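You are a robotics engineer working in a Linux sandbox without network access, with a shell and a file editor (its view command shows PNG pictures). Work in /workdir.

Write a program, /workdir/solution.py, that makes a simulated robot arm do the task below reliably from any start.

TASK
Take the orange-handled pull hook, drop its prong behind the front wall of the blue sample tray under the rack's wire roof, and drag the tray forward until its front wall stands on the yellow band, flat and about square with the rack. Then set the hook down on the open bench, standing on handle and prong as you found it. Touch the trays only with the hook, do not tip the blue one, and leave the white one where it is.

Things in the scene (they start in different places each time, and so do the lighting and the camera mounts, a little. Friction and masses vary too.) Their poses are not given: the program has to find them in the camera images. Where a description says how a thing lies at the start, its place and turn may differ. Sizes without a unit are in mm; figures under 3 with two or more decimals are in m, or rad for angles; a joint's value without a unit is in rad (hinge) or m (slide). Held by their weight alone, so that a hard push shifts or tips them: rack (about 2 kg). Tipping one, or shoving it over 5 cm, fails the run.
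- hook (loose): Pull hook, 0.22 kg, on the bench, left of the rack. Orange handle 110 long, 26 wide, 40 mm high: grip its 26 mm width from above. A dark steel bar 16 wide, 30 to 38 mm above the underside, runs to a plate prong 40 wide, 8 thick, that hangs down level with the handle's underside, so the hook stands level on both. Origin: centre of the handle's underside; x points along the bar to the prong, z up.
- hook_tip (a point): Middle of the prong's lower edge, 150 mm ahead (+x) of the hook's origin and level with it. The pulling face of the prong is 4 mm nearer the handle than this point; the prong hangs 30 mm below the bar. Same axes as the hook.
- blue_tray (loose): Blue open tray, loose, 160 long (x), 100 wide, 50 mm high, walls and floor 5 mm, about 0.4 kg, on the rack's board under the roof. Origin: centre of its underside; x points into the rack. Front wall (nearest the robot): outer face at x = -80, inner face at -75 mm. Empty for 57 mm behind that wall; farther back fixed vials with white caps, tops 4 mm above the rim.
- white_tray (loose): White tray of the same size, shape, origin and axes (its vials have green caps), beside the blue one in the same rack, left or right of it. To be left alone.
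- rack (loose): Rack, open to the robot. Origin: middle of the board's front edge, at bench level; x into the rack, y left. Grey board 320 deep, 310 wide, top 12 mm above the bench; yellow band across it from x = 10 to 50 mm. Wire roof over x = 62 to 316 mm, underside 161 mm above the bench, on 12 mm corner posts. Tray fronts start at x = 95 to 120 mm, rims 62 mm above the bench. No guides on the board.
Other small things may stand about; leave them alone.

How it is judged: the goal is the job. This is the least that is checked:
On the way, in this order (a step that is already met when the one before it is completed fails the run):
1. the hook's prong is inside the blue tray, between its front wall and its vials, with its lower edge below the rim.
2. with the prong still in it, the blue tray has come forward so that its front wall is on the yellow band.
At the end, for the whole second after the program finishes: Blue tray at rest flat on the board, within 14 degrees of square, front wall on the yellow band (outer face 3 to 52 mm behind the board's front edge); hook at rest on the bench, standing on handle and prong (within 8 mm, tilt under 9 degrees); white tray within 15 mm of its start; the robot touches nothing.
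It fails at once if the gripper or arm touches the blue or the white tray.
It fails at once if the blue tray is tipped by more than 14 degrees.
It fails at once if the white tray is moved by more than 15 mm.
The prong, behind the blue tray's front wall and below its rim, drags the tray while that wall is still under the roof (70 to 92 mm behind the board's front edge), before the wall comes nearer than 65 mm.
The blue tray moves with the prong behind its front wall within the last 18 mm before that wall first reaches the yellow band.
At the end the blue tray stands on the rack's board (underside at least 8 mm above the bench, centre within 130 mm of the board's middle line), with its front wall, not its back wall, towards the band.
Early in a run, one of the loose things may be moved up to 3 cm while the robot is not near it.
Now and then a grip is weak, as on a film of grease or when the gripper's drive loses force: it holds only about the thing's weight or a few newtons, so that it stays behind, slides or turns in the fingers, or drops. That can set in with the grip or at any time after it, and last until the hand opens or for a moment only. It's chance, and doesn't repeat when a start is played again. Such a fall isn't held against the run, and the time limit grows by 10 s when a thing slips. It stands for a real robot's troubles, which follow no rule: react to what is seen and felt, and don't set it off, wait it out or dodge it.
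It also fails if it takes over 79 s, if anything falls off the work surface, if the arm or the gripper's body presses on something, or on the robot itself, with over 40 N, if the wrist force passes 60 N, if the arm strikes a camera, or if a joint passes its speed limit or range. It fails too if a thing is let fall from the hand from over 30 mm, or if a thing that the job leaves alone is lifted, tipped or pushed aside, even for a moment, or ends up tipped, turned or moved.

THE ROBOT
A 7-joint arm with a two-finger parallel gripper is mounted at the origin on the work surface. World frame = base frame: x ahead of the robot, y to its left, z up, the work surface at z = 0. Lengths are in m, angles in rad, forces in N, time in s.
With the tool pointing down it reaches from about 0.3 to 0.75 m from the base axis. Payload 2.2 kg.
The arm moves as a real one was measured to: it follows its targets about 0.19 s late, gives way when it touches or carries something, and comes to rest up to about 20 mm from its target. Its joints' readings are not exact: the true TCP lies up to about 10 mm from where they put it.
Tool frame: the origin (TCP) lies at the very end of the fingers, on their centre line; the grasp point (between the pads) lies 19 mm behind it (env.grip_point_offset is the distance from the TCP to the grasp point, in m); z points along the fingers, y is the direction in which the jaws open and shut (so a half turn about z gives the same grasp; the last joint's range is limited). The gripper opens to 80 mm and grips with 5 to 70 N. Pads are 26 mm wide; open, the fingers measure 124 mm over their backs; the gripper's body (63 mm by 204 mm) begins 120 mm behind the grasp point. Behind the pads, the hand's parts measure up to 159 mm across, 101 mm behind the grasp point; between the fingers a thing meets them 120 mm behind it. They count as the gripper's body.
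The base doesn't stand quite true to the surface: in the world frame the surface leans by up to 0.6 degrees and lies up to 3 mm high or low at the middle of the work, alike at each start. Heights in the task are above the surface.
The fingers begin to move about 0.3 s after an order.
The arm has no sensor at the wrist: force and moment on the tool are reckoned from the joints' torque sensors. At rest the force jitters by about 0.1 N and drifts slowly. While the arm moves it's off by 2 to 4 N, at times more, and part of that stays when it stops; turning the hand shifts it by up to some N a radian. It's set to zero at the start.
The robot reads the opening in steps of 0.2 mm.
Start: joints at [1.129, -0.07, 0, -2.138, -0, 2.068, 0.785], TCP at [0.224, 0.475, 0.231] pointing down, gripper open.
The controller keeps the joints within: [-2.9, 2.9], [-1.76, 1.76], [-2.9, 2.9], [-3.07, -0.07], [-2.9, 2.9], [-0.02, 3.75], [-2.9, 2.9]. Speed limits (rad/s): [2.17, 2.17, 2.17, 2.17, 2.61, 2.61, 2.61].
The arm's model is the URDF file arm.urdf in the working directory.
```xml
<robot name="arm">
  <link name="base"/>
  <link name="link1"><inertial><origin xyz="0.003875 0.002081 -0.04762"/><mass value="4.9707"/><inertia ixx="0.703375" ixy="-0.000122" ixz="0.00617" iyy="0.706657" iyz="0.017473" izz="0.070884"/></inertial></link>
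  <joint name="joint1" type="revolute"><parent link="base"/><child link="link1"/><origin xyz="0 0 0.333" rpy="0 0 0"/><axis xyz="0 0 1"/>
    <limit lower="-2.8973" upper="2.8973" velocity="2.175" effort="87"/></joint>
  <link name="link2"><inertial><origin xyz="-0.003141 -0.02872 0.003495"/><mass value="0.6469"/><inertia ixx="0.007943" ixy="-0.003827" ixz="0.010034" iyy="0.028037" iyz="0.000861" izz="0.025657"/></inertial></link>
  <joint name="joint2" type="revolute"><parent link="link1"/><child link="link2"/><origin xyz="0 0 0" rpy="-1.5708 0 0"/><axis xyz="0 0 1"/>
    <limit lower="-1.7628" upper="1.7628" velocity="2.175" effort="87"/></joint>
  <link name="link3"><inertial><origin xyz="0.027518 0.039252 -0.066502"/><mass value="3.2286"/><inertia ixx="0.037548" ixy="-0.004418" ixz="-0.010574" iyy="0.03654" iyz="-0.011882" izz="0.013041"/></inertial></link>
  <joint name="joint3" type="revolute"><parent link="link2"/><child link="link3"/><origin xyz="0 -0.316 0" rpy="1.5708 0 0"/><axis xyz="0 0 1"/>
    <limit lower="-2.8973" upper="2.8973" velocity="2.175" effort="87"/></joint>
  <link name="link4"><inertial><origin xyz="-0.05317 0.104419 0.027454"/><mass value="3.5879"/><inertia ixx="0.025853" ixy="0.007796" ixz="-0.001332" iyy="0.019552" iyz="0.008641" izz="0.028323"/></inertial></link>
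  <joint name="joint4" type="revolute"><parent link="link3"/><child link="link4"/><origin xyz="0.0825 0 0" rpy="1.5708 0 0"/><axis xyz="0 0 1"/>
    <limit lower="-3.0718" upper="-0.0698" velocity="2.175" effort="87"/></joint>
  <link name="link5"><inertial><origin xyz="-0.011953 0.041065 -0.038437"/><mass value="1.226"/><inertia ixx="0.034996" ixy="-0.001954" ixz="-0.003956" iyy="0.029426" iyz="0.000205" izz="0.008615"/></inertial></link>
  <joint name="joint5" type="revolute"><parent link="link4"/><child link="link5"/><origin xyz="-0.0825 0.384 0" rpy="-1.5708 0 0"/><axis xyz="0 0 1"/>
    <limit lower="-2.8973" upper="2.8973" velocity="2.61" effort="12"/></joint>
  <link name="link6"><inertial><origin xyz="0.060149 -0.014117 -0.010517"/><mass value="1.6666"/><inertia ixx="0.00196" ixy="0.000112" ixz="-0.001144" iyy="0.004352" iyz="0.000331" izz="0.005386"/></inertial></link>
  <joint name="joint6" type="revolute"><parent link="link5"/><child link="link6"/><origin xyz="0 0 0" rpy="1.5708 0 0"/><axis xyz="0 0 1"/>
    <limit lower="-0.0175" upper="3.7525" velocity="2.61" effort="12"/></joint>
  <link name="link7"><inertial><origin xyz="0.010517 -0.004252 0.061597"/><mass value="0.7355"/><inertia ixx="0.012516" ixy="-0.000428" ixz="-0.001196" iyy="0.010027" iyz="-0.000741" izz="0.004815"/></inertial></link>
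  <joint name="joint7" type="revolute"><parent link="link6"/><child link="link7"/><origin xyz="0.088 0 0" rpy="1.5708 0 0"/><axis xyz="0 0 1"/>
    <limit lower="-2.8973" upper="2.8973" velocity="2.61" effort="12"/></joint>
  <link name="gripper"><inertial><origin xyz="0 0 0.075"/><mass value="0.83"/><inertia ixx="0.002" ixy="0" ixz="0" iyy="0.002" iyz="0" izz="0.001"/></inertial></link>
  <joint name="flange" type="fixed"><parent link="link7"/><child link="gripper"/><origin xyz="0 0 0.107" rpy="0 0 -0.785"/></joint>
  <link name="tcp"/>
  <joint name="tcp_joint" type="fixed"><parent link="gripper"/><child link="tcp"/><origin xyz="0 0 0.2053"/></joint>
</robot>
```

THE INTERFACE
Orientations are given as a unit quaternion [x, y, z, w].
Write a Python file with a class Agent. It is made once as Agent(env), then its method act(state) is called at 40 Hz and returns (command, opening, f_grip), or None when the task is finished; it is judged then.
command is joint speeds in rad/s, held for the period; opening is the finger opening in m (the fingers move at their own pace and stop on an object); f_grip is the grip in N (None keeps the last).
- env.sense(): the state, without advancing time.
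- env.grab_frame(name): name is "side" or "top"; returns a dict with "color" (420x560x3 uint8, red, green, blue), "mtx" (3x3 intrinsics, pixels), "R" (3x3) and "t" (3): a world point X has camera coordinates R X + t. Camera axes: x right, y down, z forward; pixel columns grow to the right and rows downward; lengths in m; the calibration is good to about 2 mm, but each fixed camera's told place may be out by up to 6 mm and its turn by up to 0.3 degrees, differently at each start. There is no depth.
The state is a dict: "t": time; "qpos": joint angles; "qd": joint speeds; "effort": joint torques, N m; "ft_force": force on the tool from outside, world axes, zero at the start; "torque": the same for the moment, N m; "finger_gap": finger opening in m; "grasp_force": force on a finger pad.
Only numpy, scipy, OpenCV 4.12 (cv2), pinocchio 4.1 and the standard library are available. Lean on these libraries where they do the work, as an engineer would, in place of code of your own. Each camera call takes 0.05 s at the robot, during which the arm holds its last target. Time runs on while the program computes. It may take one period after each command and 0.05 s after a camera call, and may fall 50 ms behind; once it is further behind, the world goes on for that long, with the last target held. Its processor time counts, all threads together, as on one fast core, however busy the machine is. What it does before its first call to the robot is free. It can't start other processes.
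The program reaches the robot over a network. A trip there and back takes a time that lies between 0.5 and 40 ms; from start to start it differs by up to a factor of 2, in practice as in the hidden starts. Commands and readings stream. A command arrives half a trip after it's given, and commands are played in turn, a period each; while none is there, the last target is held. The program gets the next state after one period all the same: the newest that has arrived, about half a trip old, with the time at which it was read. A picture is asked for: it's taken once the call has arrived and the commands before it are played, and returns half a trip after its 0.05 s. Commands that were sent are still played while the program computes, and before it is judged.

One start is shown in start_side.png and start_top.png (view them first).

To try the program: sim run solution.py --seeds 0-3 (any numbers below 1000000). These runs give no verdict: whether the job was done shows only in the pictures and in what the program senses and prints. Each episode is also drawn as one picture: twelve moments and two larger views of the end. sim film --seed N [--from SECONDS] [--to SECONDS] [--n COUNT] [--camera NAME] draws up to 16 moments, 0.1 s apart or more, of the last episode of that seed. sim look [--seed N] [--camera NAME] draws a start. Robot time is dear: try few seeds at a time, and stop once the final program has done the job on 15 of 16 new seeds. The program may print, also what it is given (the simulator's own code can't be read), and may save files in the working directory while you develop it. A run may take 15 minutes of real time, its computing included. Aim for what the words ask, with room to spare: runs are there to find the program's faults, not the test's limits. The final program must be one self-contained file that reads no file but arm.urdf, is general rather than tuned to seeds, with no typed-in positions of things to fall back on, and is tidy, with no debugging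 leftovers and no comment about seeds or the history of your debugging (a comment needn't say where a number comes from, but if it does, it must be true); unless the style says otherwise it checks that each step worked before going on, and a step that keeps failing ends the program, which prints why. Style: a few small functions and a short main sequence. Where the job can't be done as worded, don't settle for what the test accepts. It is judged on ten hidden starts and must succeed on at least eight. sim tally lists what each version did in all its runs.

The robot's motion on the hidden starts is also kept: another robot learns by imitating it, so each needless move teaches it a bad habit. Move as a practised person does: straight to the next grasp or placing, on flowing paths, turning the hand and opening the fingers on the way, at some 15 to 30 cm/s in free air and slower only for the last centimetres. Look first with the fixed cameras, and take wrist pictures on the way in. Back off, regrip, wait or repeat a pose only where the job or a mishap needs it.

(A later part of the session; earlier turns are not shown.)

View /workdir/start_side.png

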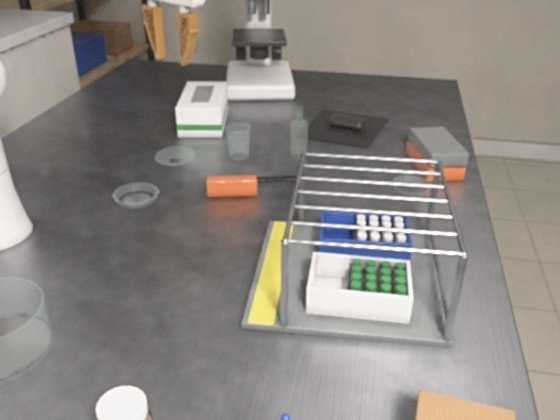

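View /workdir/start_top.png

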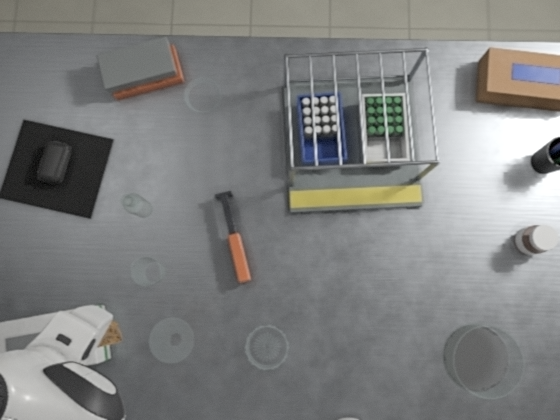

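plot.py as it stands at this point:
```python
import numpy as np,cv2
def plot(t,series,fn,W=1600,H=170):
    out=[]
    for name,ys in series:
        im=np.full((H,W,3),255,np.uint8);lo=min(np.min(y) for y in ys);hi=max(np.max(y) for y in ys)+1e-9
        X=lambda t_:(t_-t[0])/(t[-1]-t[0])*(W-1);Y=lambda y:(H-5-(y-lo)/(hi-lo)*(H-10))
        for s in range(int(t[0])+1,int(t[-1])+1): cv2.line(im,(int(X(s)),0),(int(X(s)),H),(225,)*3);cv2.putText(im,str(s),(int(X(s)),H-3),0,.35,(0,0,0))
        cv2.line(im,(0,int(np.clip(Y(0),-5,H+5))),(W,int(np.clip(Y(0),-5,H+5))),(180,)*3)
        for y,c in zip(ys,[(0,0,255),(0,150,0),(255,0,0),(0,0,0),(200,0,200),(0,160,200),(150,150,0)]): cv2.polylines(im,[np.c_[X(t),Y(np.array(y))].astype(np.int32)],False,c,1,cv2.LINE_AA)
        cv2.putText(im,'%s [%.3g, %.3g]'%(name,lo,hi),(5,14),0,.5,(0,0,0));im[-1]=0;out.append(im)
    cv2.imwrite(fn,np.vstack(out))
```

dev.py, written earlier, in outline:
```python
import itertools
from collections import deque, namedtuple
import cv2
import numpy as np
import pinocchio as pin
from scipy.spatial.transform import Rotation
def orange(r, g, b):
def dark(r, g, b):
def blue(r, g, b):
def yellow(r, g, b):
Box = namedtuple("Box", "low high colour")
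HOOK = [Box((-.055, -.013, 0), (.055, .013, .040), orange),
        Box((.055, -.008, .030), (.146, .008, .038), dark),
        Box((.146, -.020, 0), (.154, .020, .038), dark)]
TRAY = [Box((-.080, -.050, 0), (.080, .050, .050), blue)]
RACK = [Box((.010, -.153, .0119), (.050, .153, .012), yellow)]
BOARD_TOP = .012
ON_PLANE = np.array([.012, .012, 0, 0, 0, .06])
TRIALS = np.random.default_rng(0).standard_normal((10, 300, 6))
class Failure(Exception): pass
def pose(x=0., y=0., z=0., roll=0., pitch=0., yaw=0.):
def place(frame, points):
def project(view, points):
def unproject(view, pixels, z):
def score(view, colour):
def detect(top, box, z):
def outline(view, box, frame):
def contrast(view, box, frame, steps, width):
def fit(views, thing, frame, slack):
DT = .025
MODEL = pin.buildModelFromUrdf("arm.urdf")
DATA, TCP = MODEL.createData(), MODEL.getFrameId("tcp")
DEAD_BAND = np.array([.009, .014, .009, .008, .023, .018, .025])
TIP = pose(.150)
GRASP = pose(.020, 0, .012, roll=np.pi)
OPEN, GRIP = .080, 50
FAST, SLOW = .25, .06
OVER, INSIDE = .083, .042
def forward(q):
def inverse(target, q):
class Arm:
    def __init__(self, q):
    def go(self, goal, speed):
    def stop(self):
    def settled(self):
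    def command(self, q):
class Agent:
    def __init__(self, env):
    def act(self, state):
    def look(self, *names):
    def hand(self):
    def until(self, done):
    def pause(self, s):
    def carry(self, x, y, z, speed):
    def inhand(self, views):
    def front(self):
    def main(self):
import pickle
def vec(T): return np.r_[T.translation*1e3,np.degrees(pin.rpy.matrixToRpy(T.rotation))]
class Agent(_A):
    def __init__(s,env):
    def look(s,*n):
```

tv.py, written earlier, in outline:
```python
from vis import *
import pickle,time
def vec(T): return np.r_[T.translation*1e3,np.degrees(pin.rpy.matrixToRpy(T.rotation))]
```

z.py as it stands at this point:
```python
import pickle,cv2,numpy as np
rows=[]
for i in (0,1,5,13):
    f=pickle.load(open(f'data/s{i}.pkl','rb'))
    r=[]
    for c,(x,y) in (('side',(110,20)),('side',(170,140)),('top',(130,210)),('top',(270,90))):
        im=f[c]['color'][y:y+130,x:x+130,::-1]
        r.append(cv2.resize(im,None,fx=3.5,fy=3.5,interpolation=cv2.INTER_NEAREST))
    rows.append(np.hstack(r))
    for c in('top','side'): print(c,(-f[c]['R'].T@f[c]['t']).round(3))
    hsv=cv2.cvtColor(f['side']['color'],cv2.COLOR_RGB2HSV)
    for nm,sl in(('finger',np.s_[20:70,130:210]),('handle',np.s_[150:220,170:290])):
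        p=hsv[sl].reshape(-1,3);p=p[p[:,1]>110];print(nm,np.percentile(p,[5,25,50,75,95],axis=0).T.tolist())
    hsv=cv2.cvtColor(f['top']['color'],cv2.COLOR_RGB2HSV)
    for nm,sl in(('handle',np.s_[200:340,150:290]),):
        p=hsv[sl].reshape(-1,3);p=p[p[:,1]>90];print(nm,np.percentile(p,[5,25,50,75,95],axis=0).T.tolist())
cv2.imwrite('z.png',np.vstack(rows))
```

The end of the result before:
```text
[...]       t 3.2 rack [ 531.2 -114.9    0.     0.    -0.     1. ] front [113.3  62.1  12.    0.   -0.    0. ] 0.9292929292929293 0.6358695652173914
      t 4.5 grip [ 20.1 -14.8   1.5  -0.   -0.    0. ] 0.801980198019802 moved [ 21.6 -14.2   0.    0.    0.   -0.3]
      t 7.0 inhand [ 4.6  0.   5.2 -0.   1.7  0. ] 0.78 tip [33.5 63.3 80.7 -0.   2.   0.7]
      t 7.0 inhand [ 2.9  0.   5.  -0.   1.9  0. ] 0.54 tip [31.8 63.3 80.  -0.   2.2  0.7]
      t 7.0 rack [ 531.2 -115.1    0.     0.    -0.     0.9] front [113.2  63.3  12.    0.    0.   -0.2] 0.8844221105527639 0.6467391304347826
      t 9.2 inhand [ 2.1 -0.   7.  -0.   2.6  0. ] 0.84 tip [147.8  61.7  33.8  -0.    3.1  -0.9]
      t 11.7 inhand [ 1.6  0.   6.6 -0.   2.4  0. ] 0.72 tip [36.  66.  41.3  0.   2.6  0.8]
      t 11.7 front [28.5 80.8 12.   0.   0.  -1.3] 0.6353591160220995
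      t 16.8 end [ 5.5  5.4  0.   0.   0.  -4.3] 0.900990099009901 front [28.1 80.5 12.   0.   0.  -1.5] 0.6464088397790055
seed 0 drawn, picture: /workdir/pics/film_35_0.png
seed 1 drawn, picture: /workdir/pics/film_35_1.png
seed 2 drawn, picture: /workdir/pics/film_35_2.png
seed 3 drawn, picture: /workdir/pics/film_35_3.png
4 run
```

```bash
cd /workdir; cat > pl.py <<'E'
import sys,pickle,numpy as np,cv2
from plot import plot
from dev import forward,vec,pin
log,fr=pickle.load(open(f'data/run{sys.argv[1]}.pkl','rb'))
t=np.array([l[0]['t'] for l in log]);A=[forward(l[0]['qpos']) for l in log];E=[forward(l[1]) for l in log]
p=np.array([a.translation for a in A]);g=lambda k:np.array([l[0][k] for l in log])
plot(t,[('pos',p.T),('speed',[np.linalg.norm(np.gradient(p,axis=0),axis=1)/np.maximum(np.gradient(t),.01)]),('err mm',(p-np.array([e.translation for e in E])).T*1e3),('rot err deg',np.degrees([pin.log3(a.rotation@e.rotation.T) for a,e in zip(A,E)]).T),('F',g('ft_force').T),('Ttool',np.array([a.rotation.T@x for a,x in zip(A,g('torque'))]).T),('gap',[g('finger_gap')]),('gf',[g('grasp_force')])],'z.png')
ims=[]
for st,n,vs in fr:
    for v in vs:
        im=v['color'][...,::-1].copy();cv2.putText(im,'%.1f'%st['t'],(5,20),0,.6,(0,255,255));ims.append(im)
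while len(ims)%4: ims.append(ims[0]*0)
cv2.imwrite('z2.png',np.vstack([np.hstack(ims[i:i+4]) for i in range(0,len(ims),4)]))
E
python3 pl.py 3
```

View /workdir/z.png

View /workdir/z2.png

View /workdir/pics/film_35_3.png

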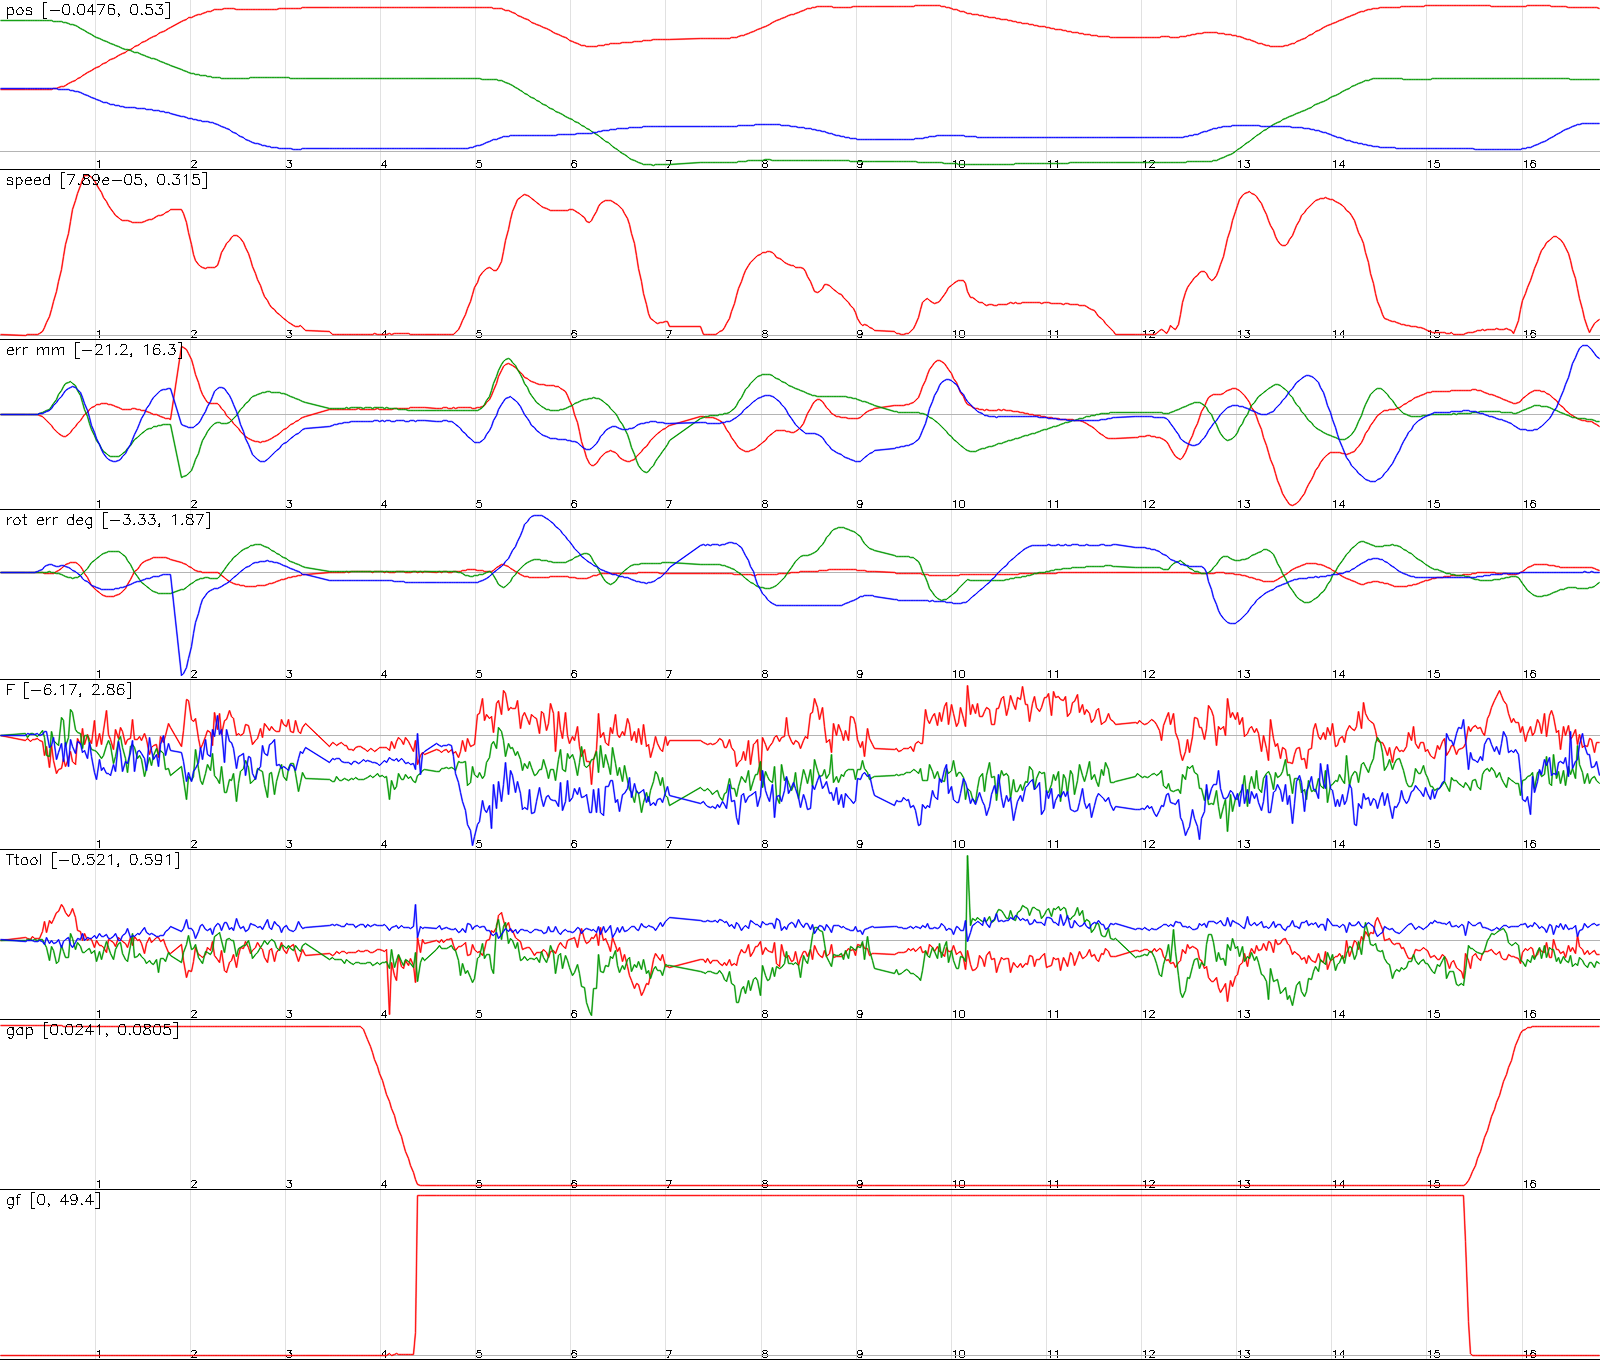

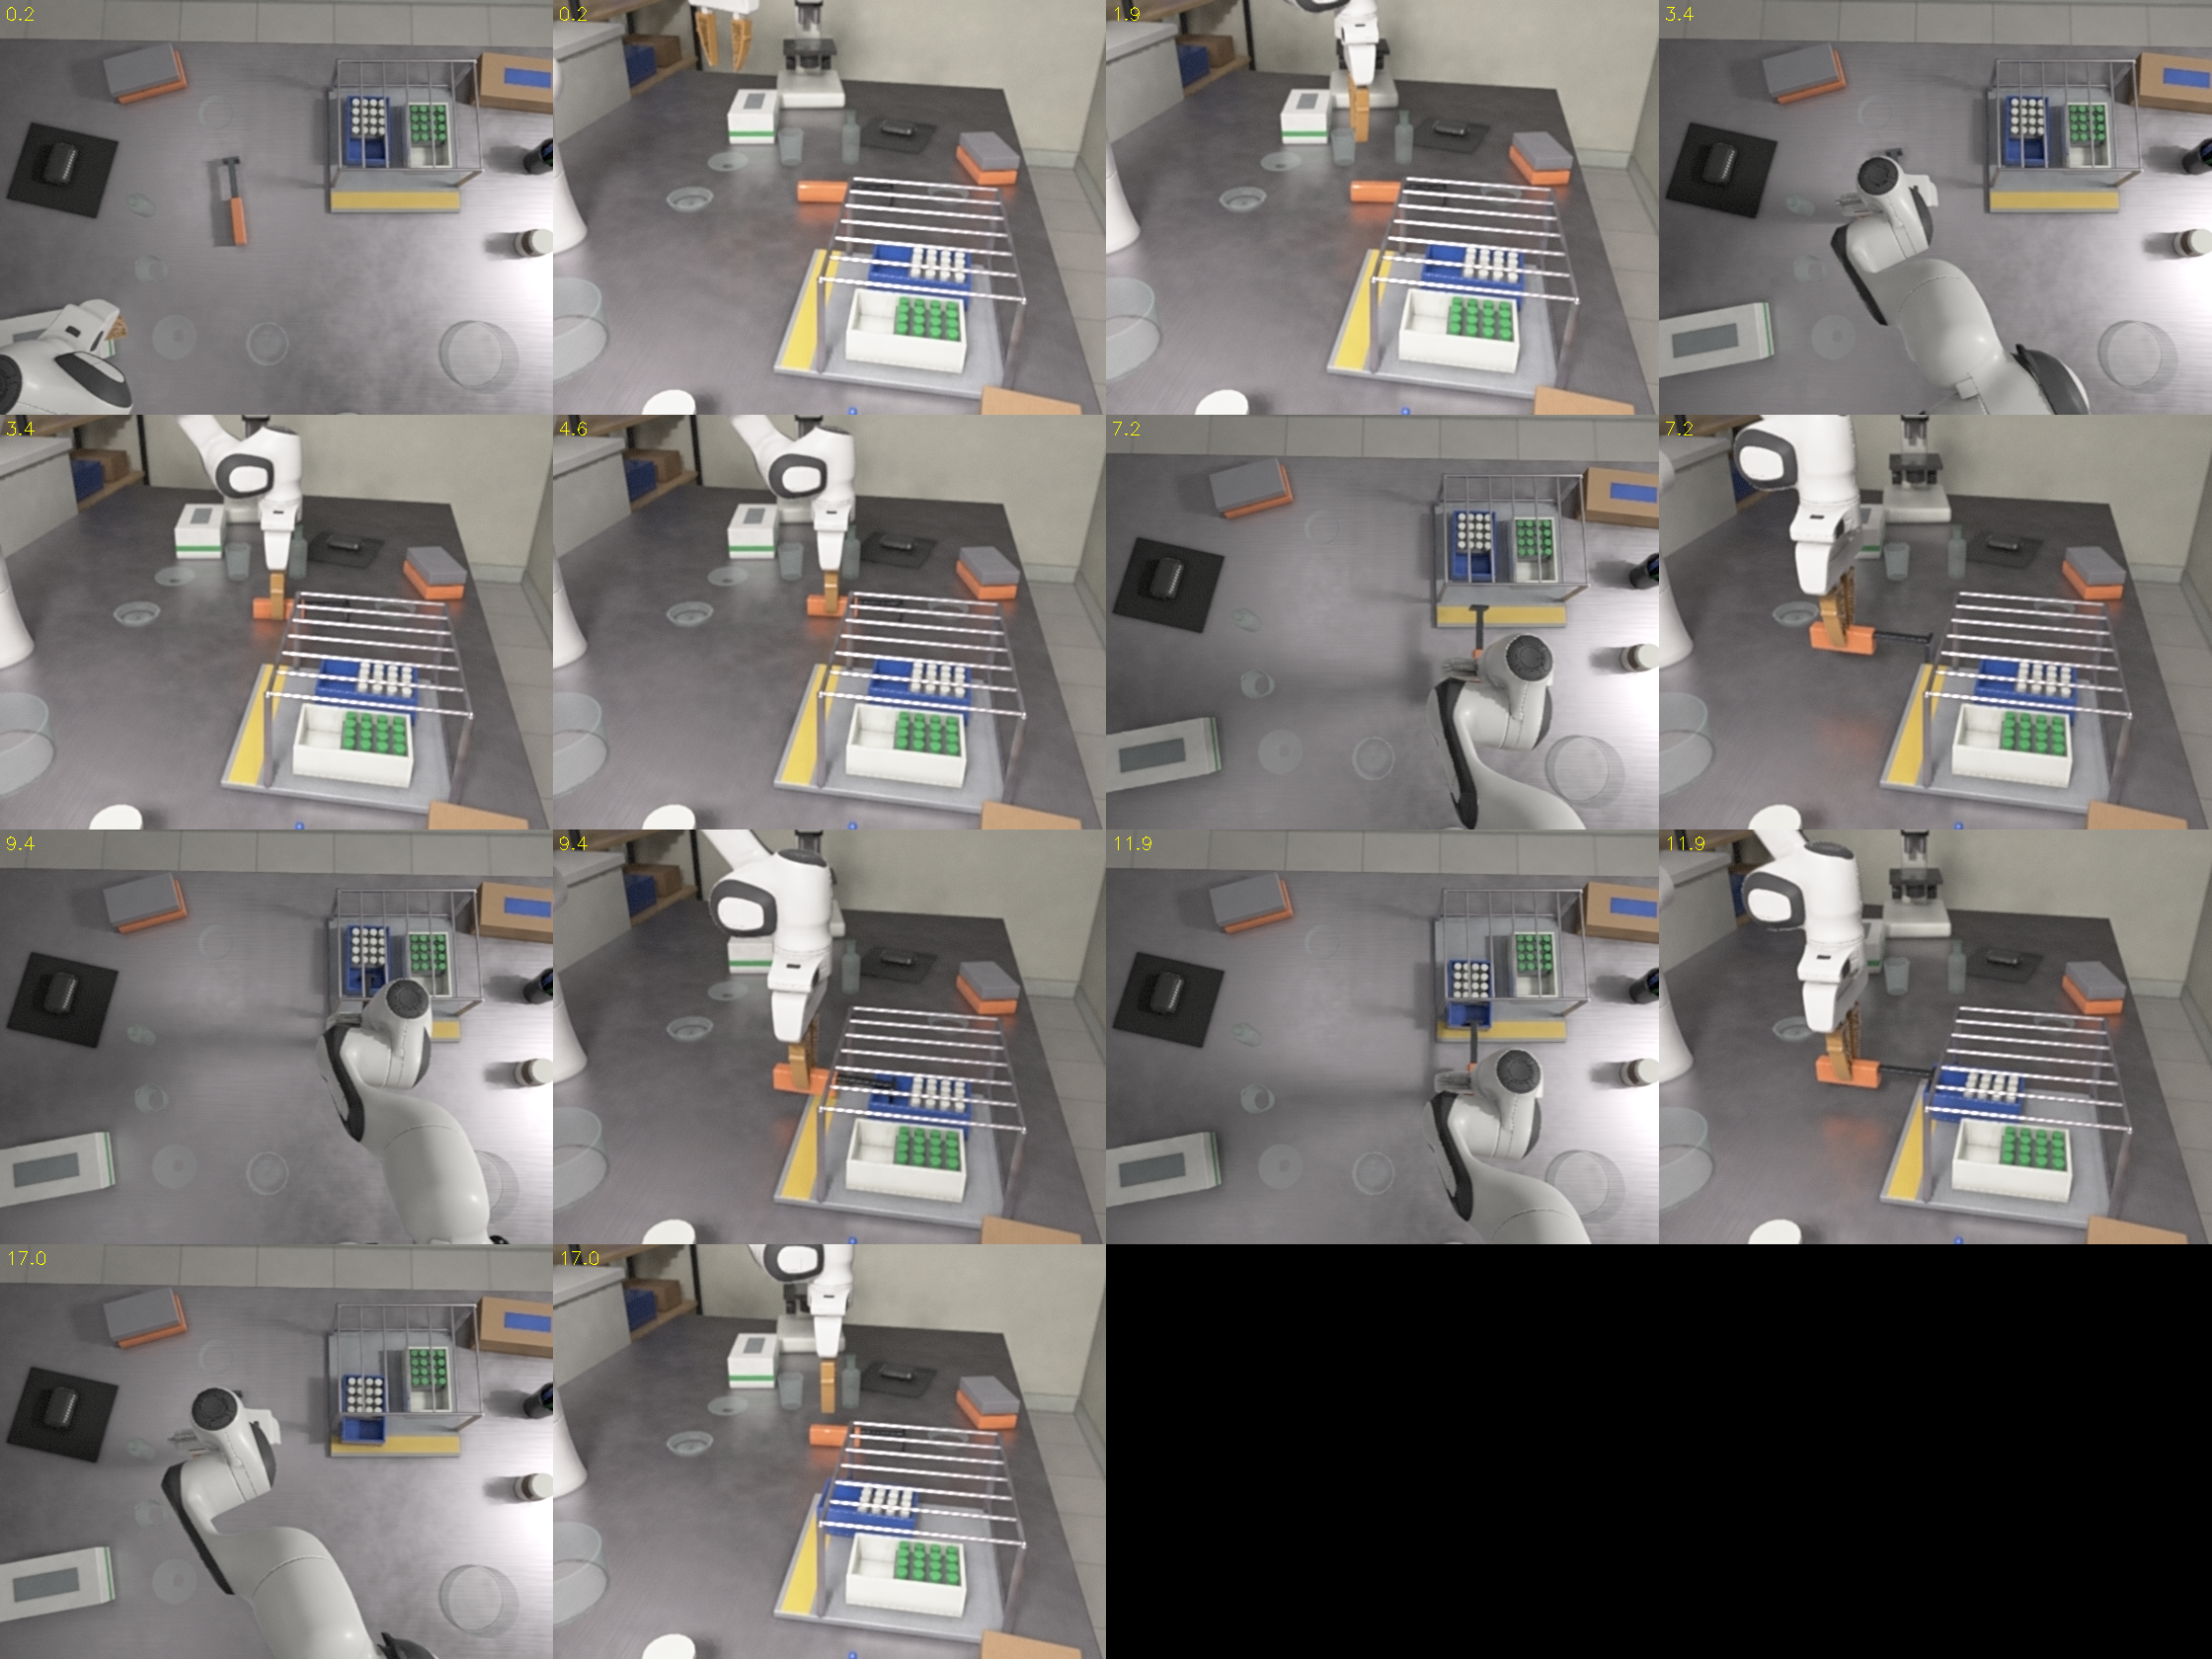

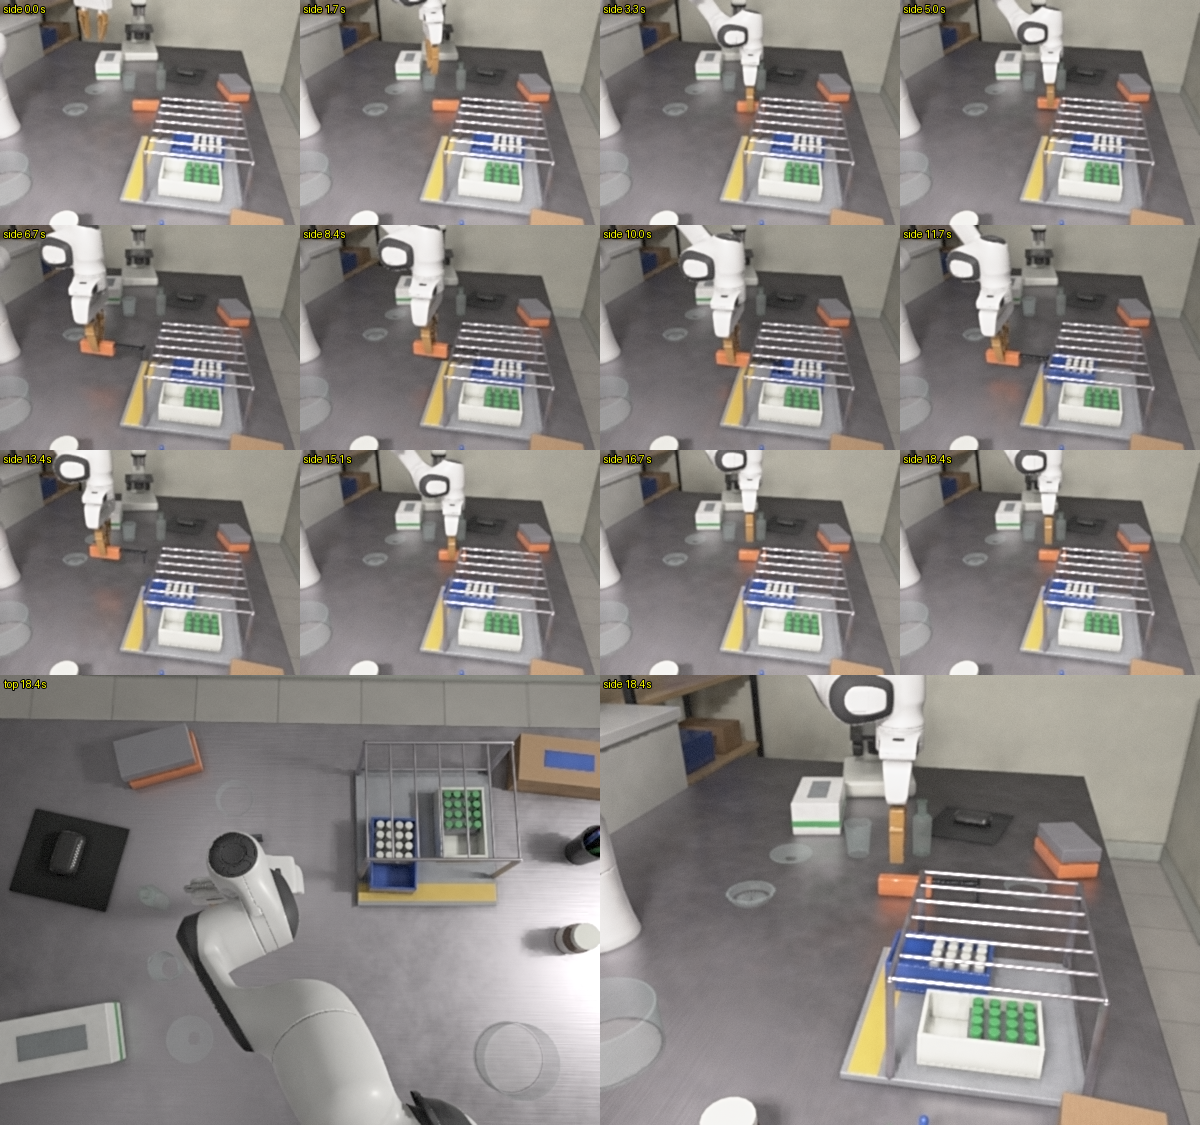

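```bash
cd /workdir; cat > sid.py <<'E'
import pickle,numpy as np
from scipy.signal import savgol_filter as sg
R=[]
for s in range(4):
    log,fr=pickle.load(open(f'data/run{s}.pkl','rb'))
    t=np.array([l[0]['t'] for l in log]);q=np.array([l[0]['qpos'] for l in log]);v=np.array([l[0]['qd'] for l in log]);c=np.array([l[2] for l in log])
    ok=np.convolve(np.abs(np.gradient(t)-.025)>.012,np.ones(15),'same')==0
    R.append((q,v,sg(v,7,2,deriv=1,delta=.025,axis=0),c,ok)); print(np.diff(t)[20:40].round(3))
for j in range(7):
  for d in (1,2,3,4,5):
    A=[];b=[]
    for q,v,a,c,ok in R:
        m=ok&(abs(v[:,j])>.015);A.append(np.c_[v[:,j],a[:,j],np.sign(v[:,j]),np.ones(len(q))][m]);b.append((np.roll(c[:,j],d)-q[:,j])[m])
    A=np.vstack(A);b=np.concatenate(b)
    if len(b)>20: x=np.linalg.lstsq(A,b,rcond=None)[0];print(j,d,x.round(4),np.std(b-A@x).round(4),len(b))
E
python3 sid.py
cat > z.py <<'E'
from tv import *
rows=[]
for s,k in((3,0),(3,6),(2,0),(2,6),(0,0)):
    log,fr=pickle.load(open(f'data/run{s}.pkl','rb'));r=[]
    top=fr[k][2][0];T=detect(top,TRAY[0],.012)
    for v in fr[k][2]:
        u,w=project(v,T.translation).astype(int);im=v['color'][w-60:w+45,u-65:u+65];R,G,B=cv2.split(im.astype(np.float32))
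        a=B-np.maximum(R,G);r+=[im[...,::-1]]+[cv2.cvtColor(np.clip(x,0,255).astype(np.uint8),cv2.COLOR_GRAY2BGR) for x in(a*3,a/(B+10)*400)]
    rows.append(np.hstack(r))
cv2.imwrite('z.png',cv2.resize(np.vstack(rows),None,fx=2.6,fy=2.6))
E
python3 z.py
```

View /workdir/z.png

```text
[0.025 0.025 0.025 0.025 0.025 0.025 0.025 0.025 0.025 0.025 0.025 0.025
 0.025 0.025 0.108 0.025 0.025 0.025 0.025 0.025]
[0.025 0.025 0.025 0.025 0.025 0.025 0.025 0.025 0.025 0.025 0.025 0.025
 0.025 0.025 0.025 0.025 0.025 0.025 0.025 0.025]
[0.025 0.025 0.025 0.025 0.025 0.025 0.025 0.025 0.025 0.025 0.025 0.025
 0.025 0.025 0.025 0.025 0.025 0.025 0.025 0.025]
[0.025 0.025 0.025 0.025 0.025 0.025 0.025 0.025 0.025 0.025 0.025 0.025
 0.025 0.025 0.025 0.025 0.025 0.025 0.025 0.025]
0 1 [ 0.1931  0.0227  0.0129 -0.0028] 0.0093 865
0 2 [ 0.1747  0.0188  0.0115 -0.0027] 0.0078 865
0 3 [ 0.1552  0.015   0.0104 -0.0027] 0.0068 865
0 4 [ 0.1346  0.0115  0.0094 -0.0027] 0.0063 865
0 5 [ 0.113   0.0084  0.0087 -0.0028] 0.0061 865
1 1 [ 0.2473  0.0355  0.0164 -0.0152] 0.0141 1532
1 2 [ 0.2314  0.0306  0.0154 -0.0156] 0.0122 1532
1 3 [ 0.2143  0.0258  0.0145 -0.0159] 0.0105 1532
1 4 [ 0.196   0.0211  0.0137 -0.0162] 0.0093 1532
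1 5 [ 0.1769  0.0167  0.0129 -0.0164] 0.0085 1532
2 1 [ 0.3427  0.0136 -0.0012  0.0038] 0.0065 172
2 2 [ 0.3403  0.0129 -0.0012  0.0038] 0.0064 172
2 3 [ 0.3367  0.0123 -0.0012  0.0038] 0.0063 172
2 4 [ 0.3322  0.0117 -0.0011  0.0038] 0.0062 172
2 5 [ 0.3269  0.0113 -0.0011  0.0038] 0.0061 172
3 1 [ 0.2555  0.0316  0.0111 -0.0043] 0.0158 1313
3 2 [ 0.2386  0.0268  0.0108 -0.0042] 0.0137 1313
3 3 [ 0.2205  0.0221  0.0106 -0.0041] 0.0121 1313
3 4 [ 0.2012  0.0176  0.0104 -0.004 ] 0.0108 1313
3 5 [ 0.1807  0.0133  0.0102 -0.0039] 0.0099 1313
5 1 [ 0.179   0.0237  0.0247 -0.0059] 0.0089 1424
5 2 [ 0.1655  0.0198  0.0242 -0.0063] 0.0073 1424
5 3 [ 0.15    0.0158  0.0238 -0.0067] 0.0062 1424
5 4 [ 0.1325  0.012   0.0234 -0.0071] 0.0055 1424
5 5 [ 0.1133  0.0085  0.0231 -0.0073] 0.0053 1424
6 1 [ 0.189   0.0213  0.0183 -0.0047] 0.0113 954
6 2 [ 0.1745  0.0168  0.0175 -0.0043] 0.0093 954
6 3 [ 0.1576  0.0124  0.0169 -0.004 ] 0.008 954
6 4 [ 0.1382  0.0081  0.0166 -0.0038] 0.0072 954
6 5 [ 0.1167  0.0044  0.0164 -0.0038] 0.0068 954
```

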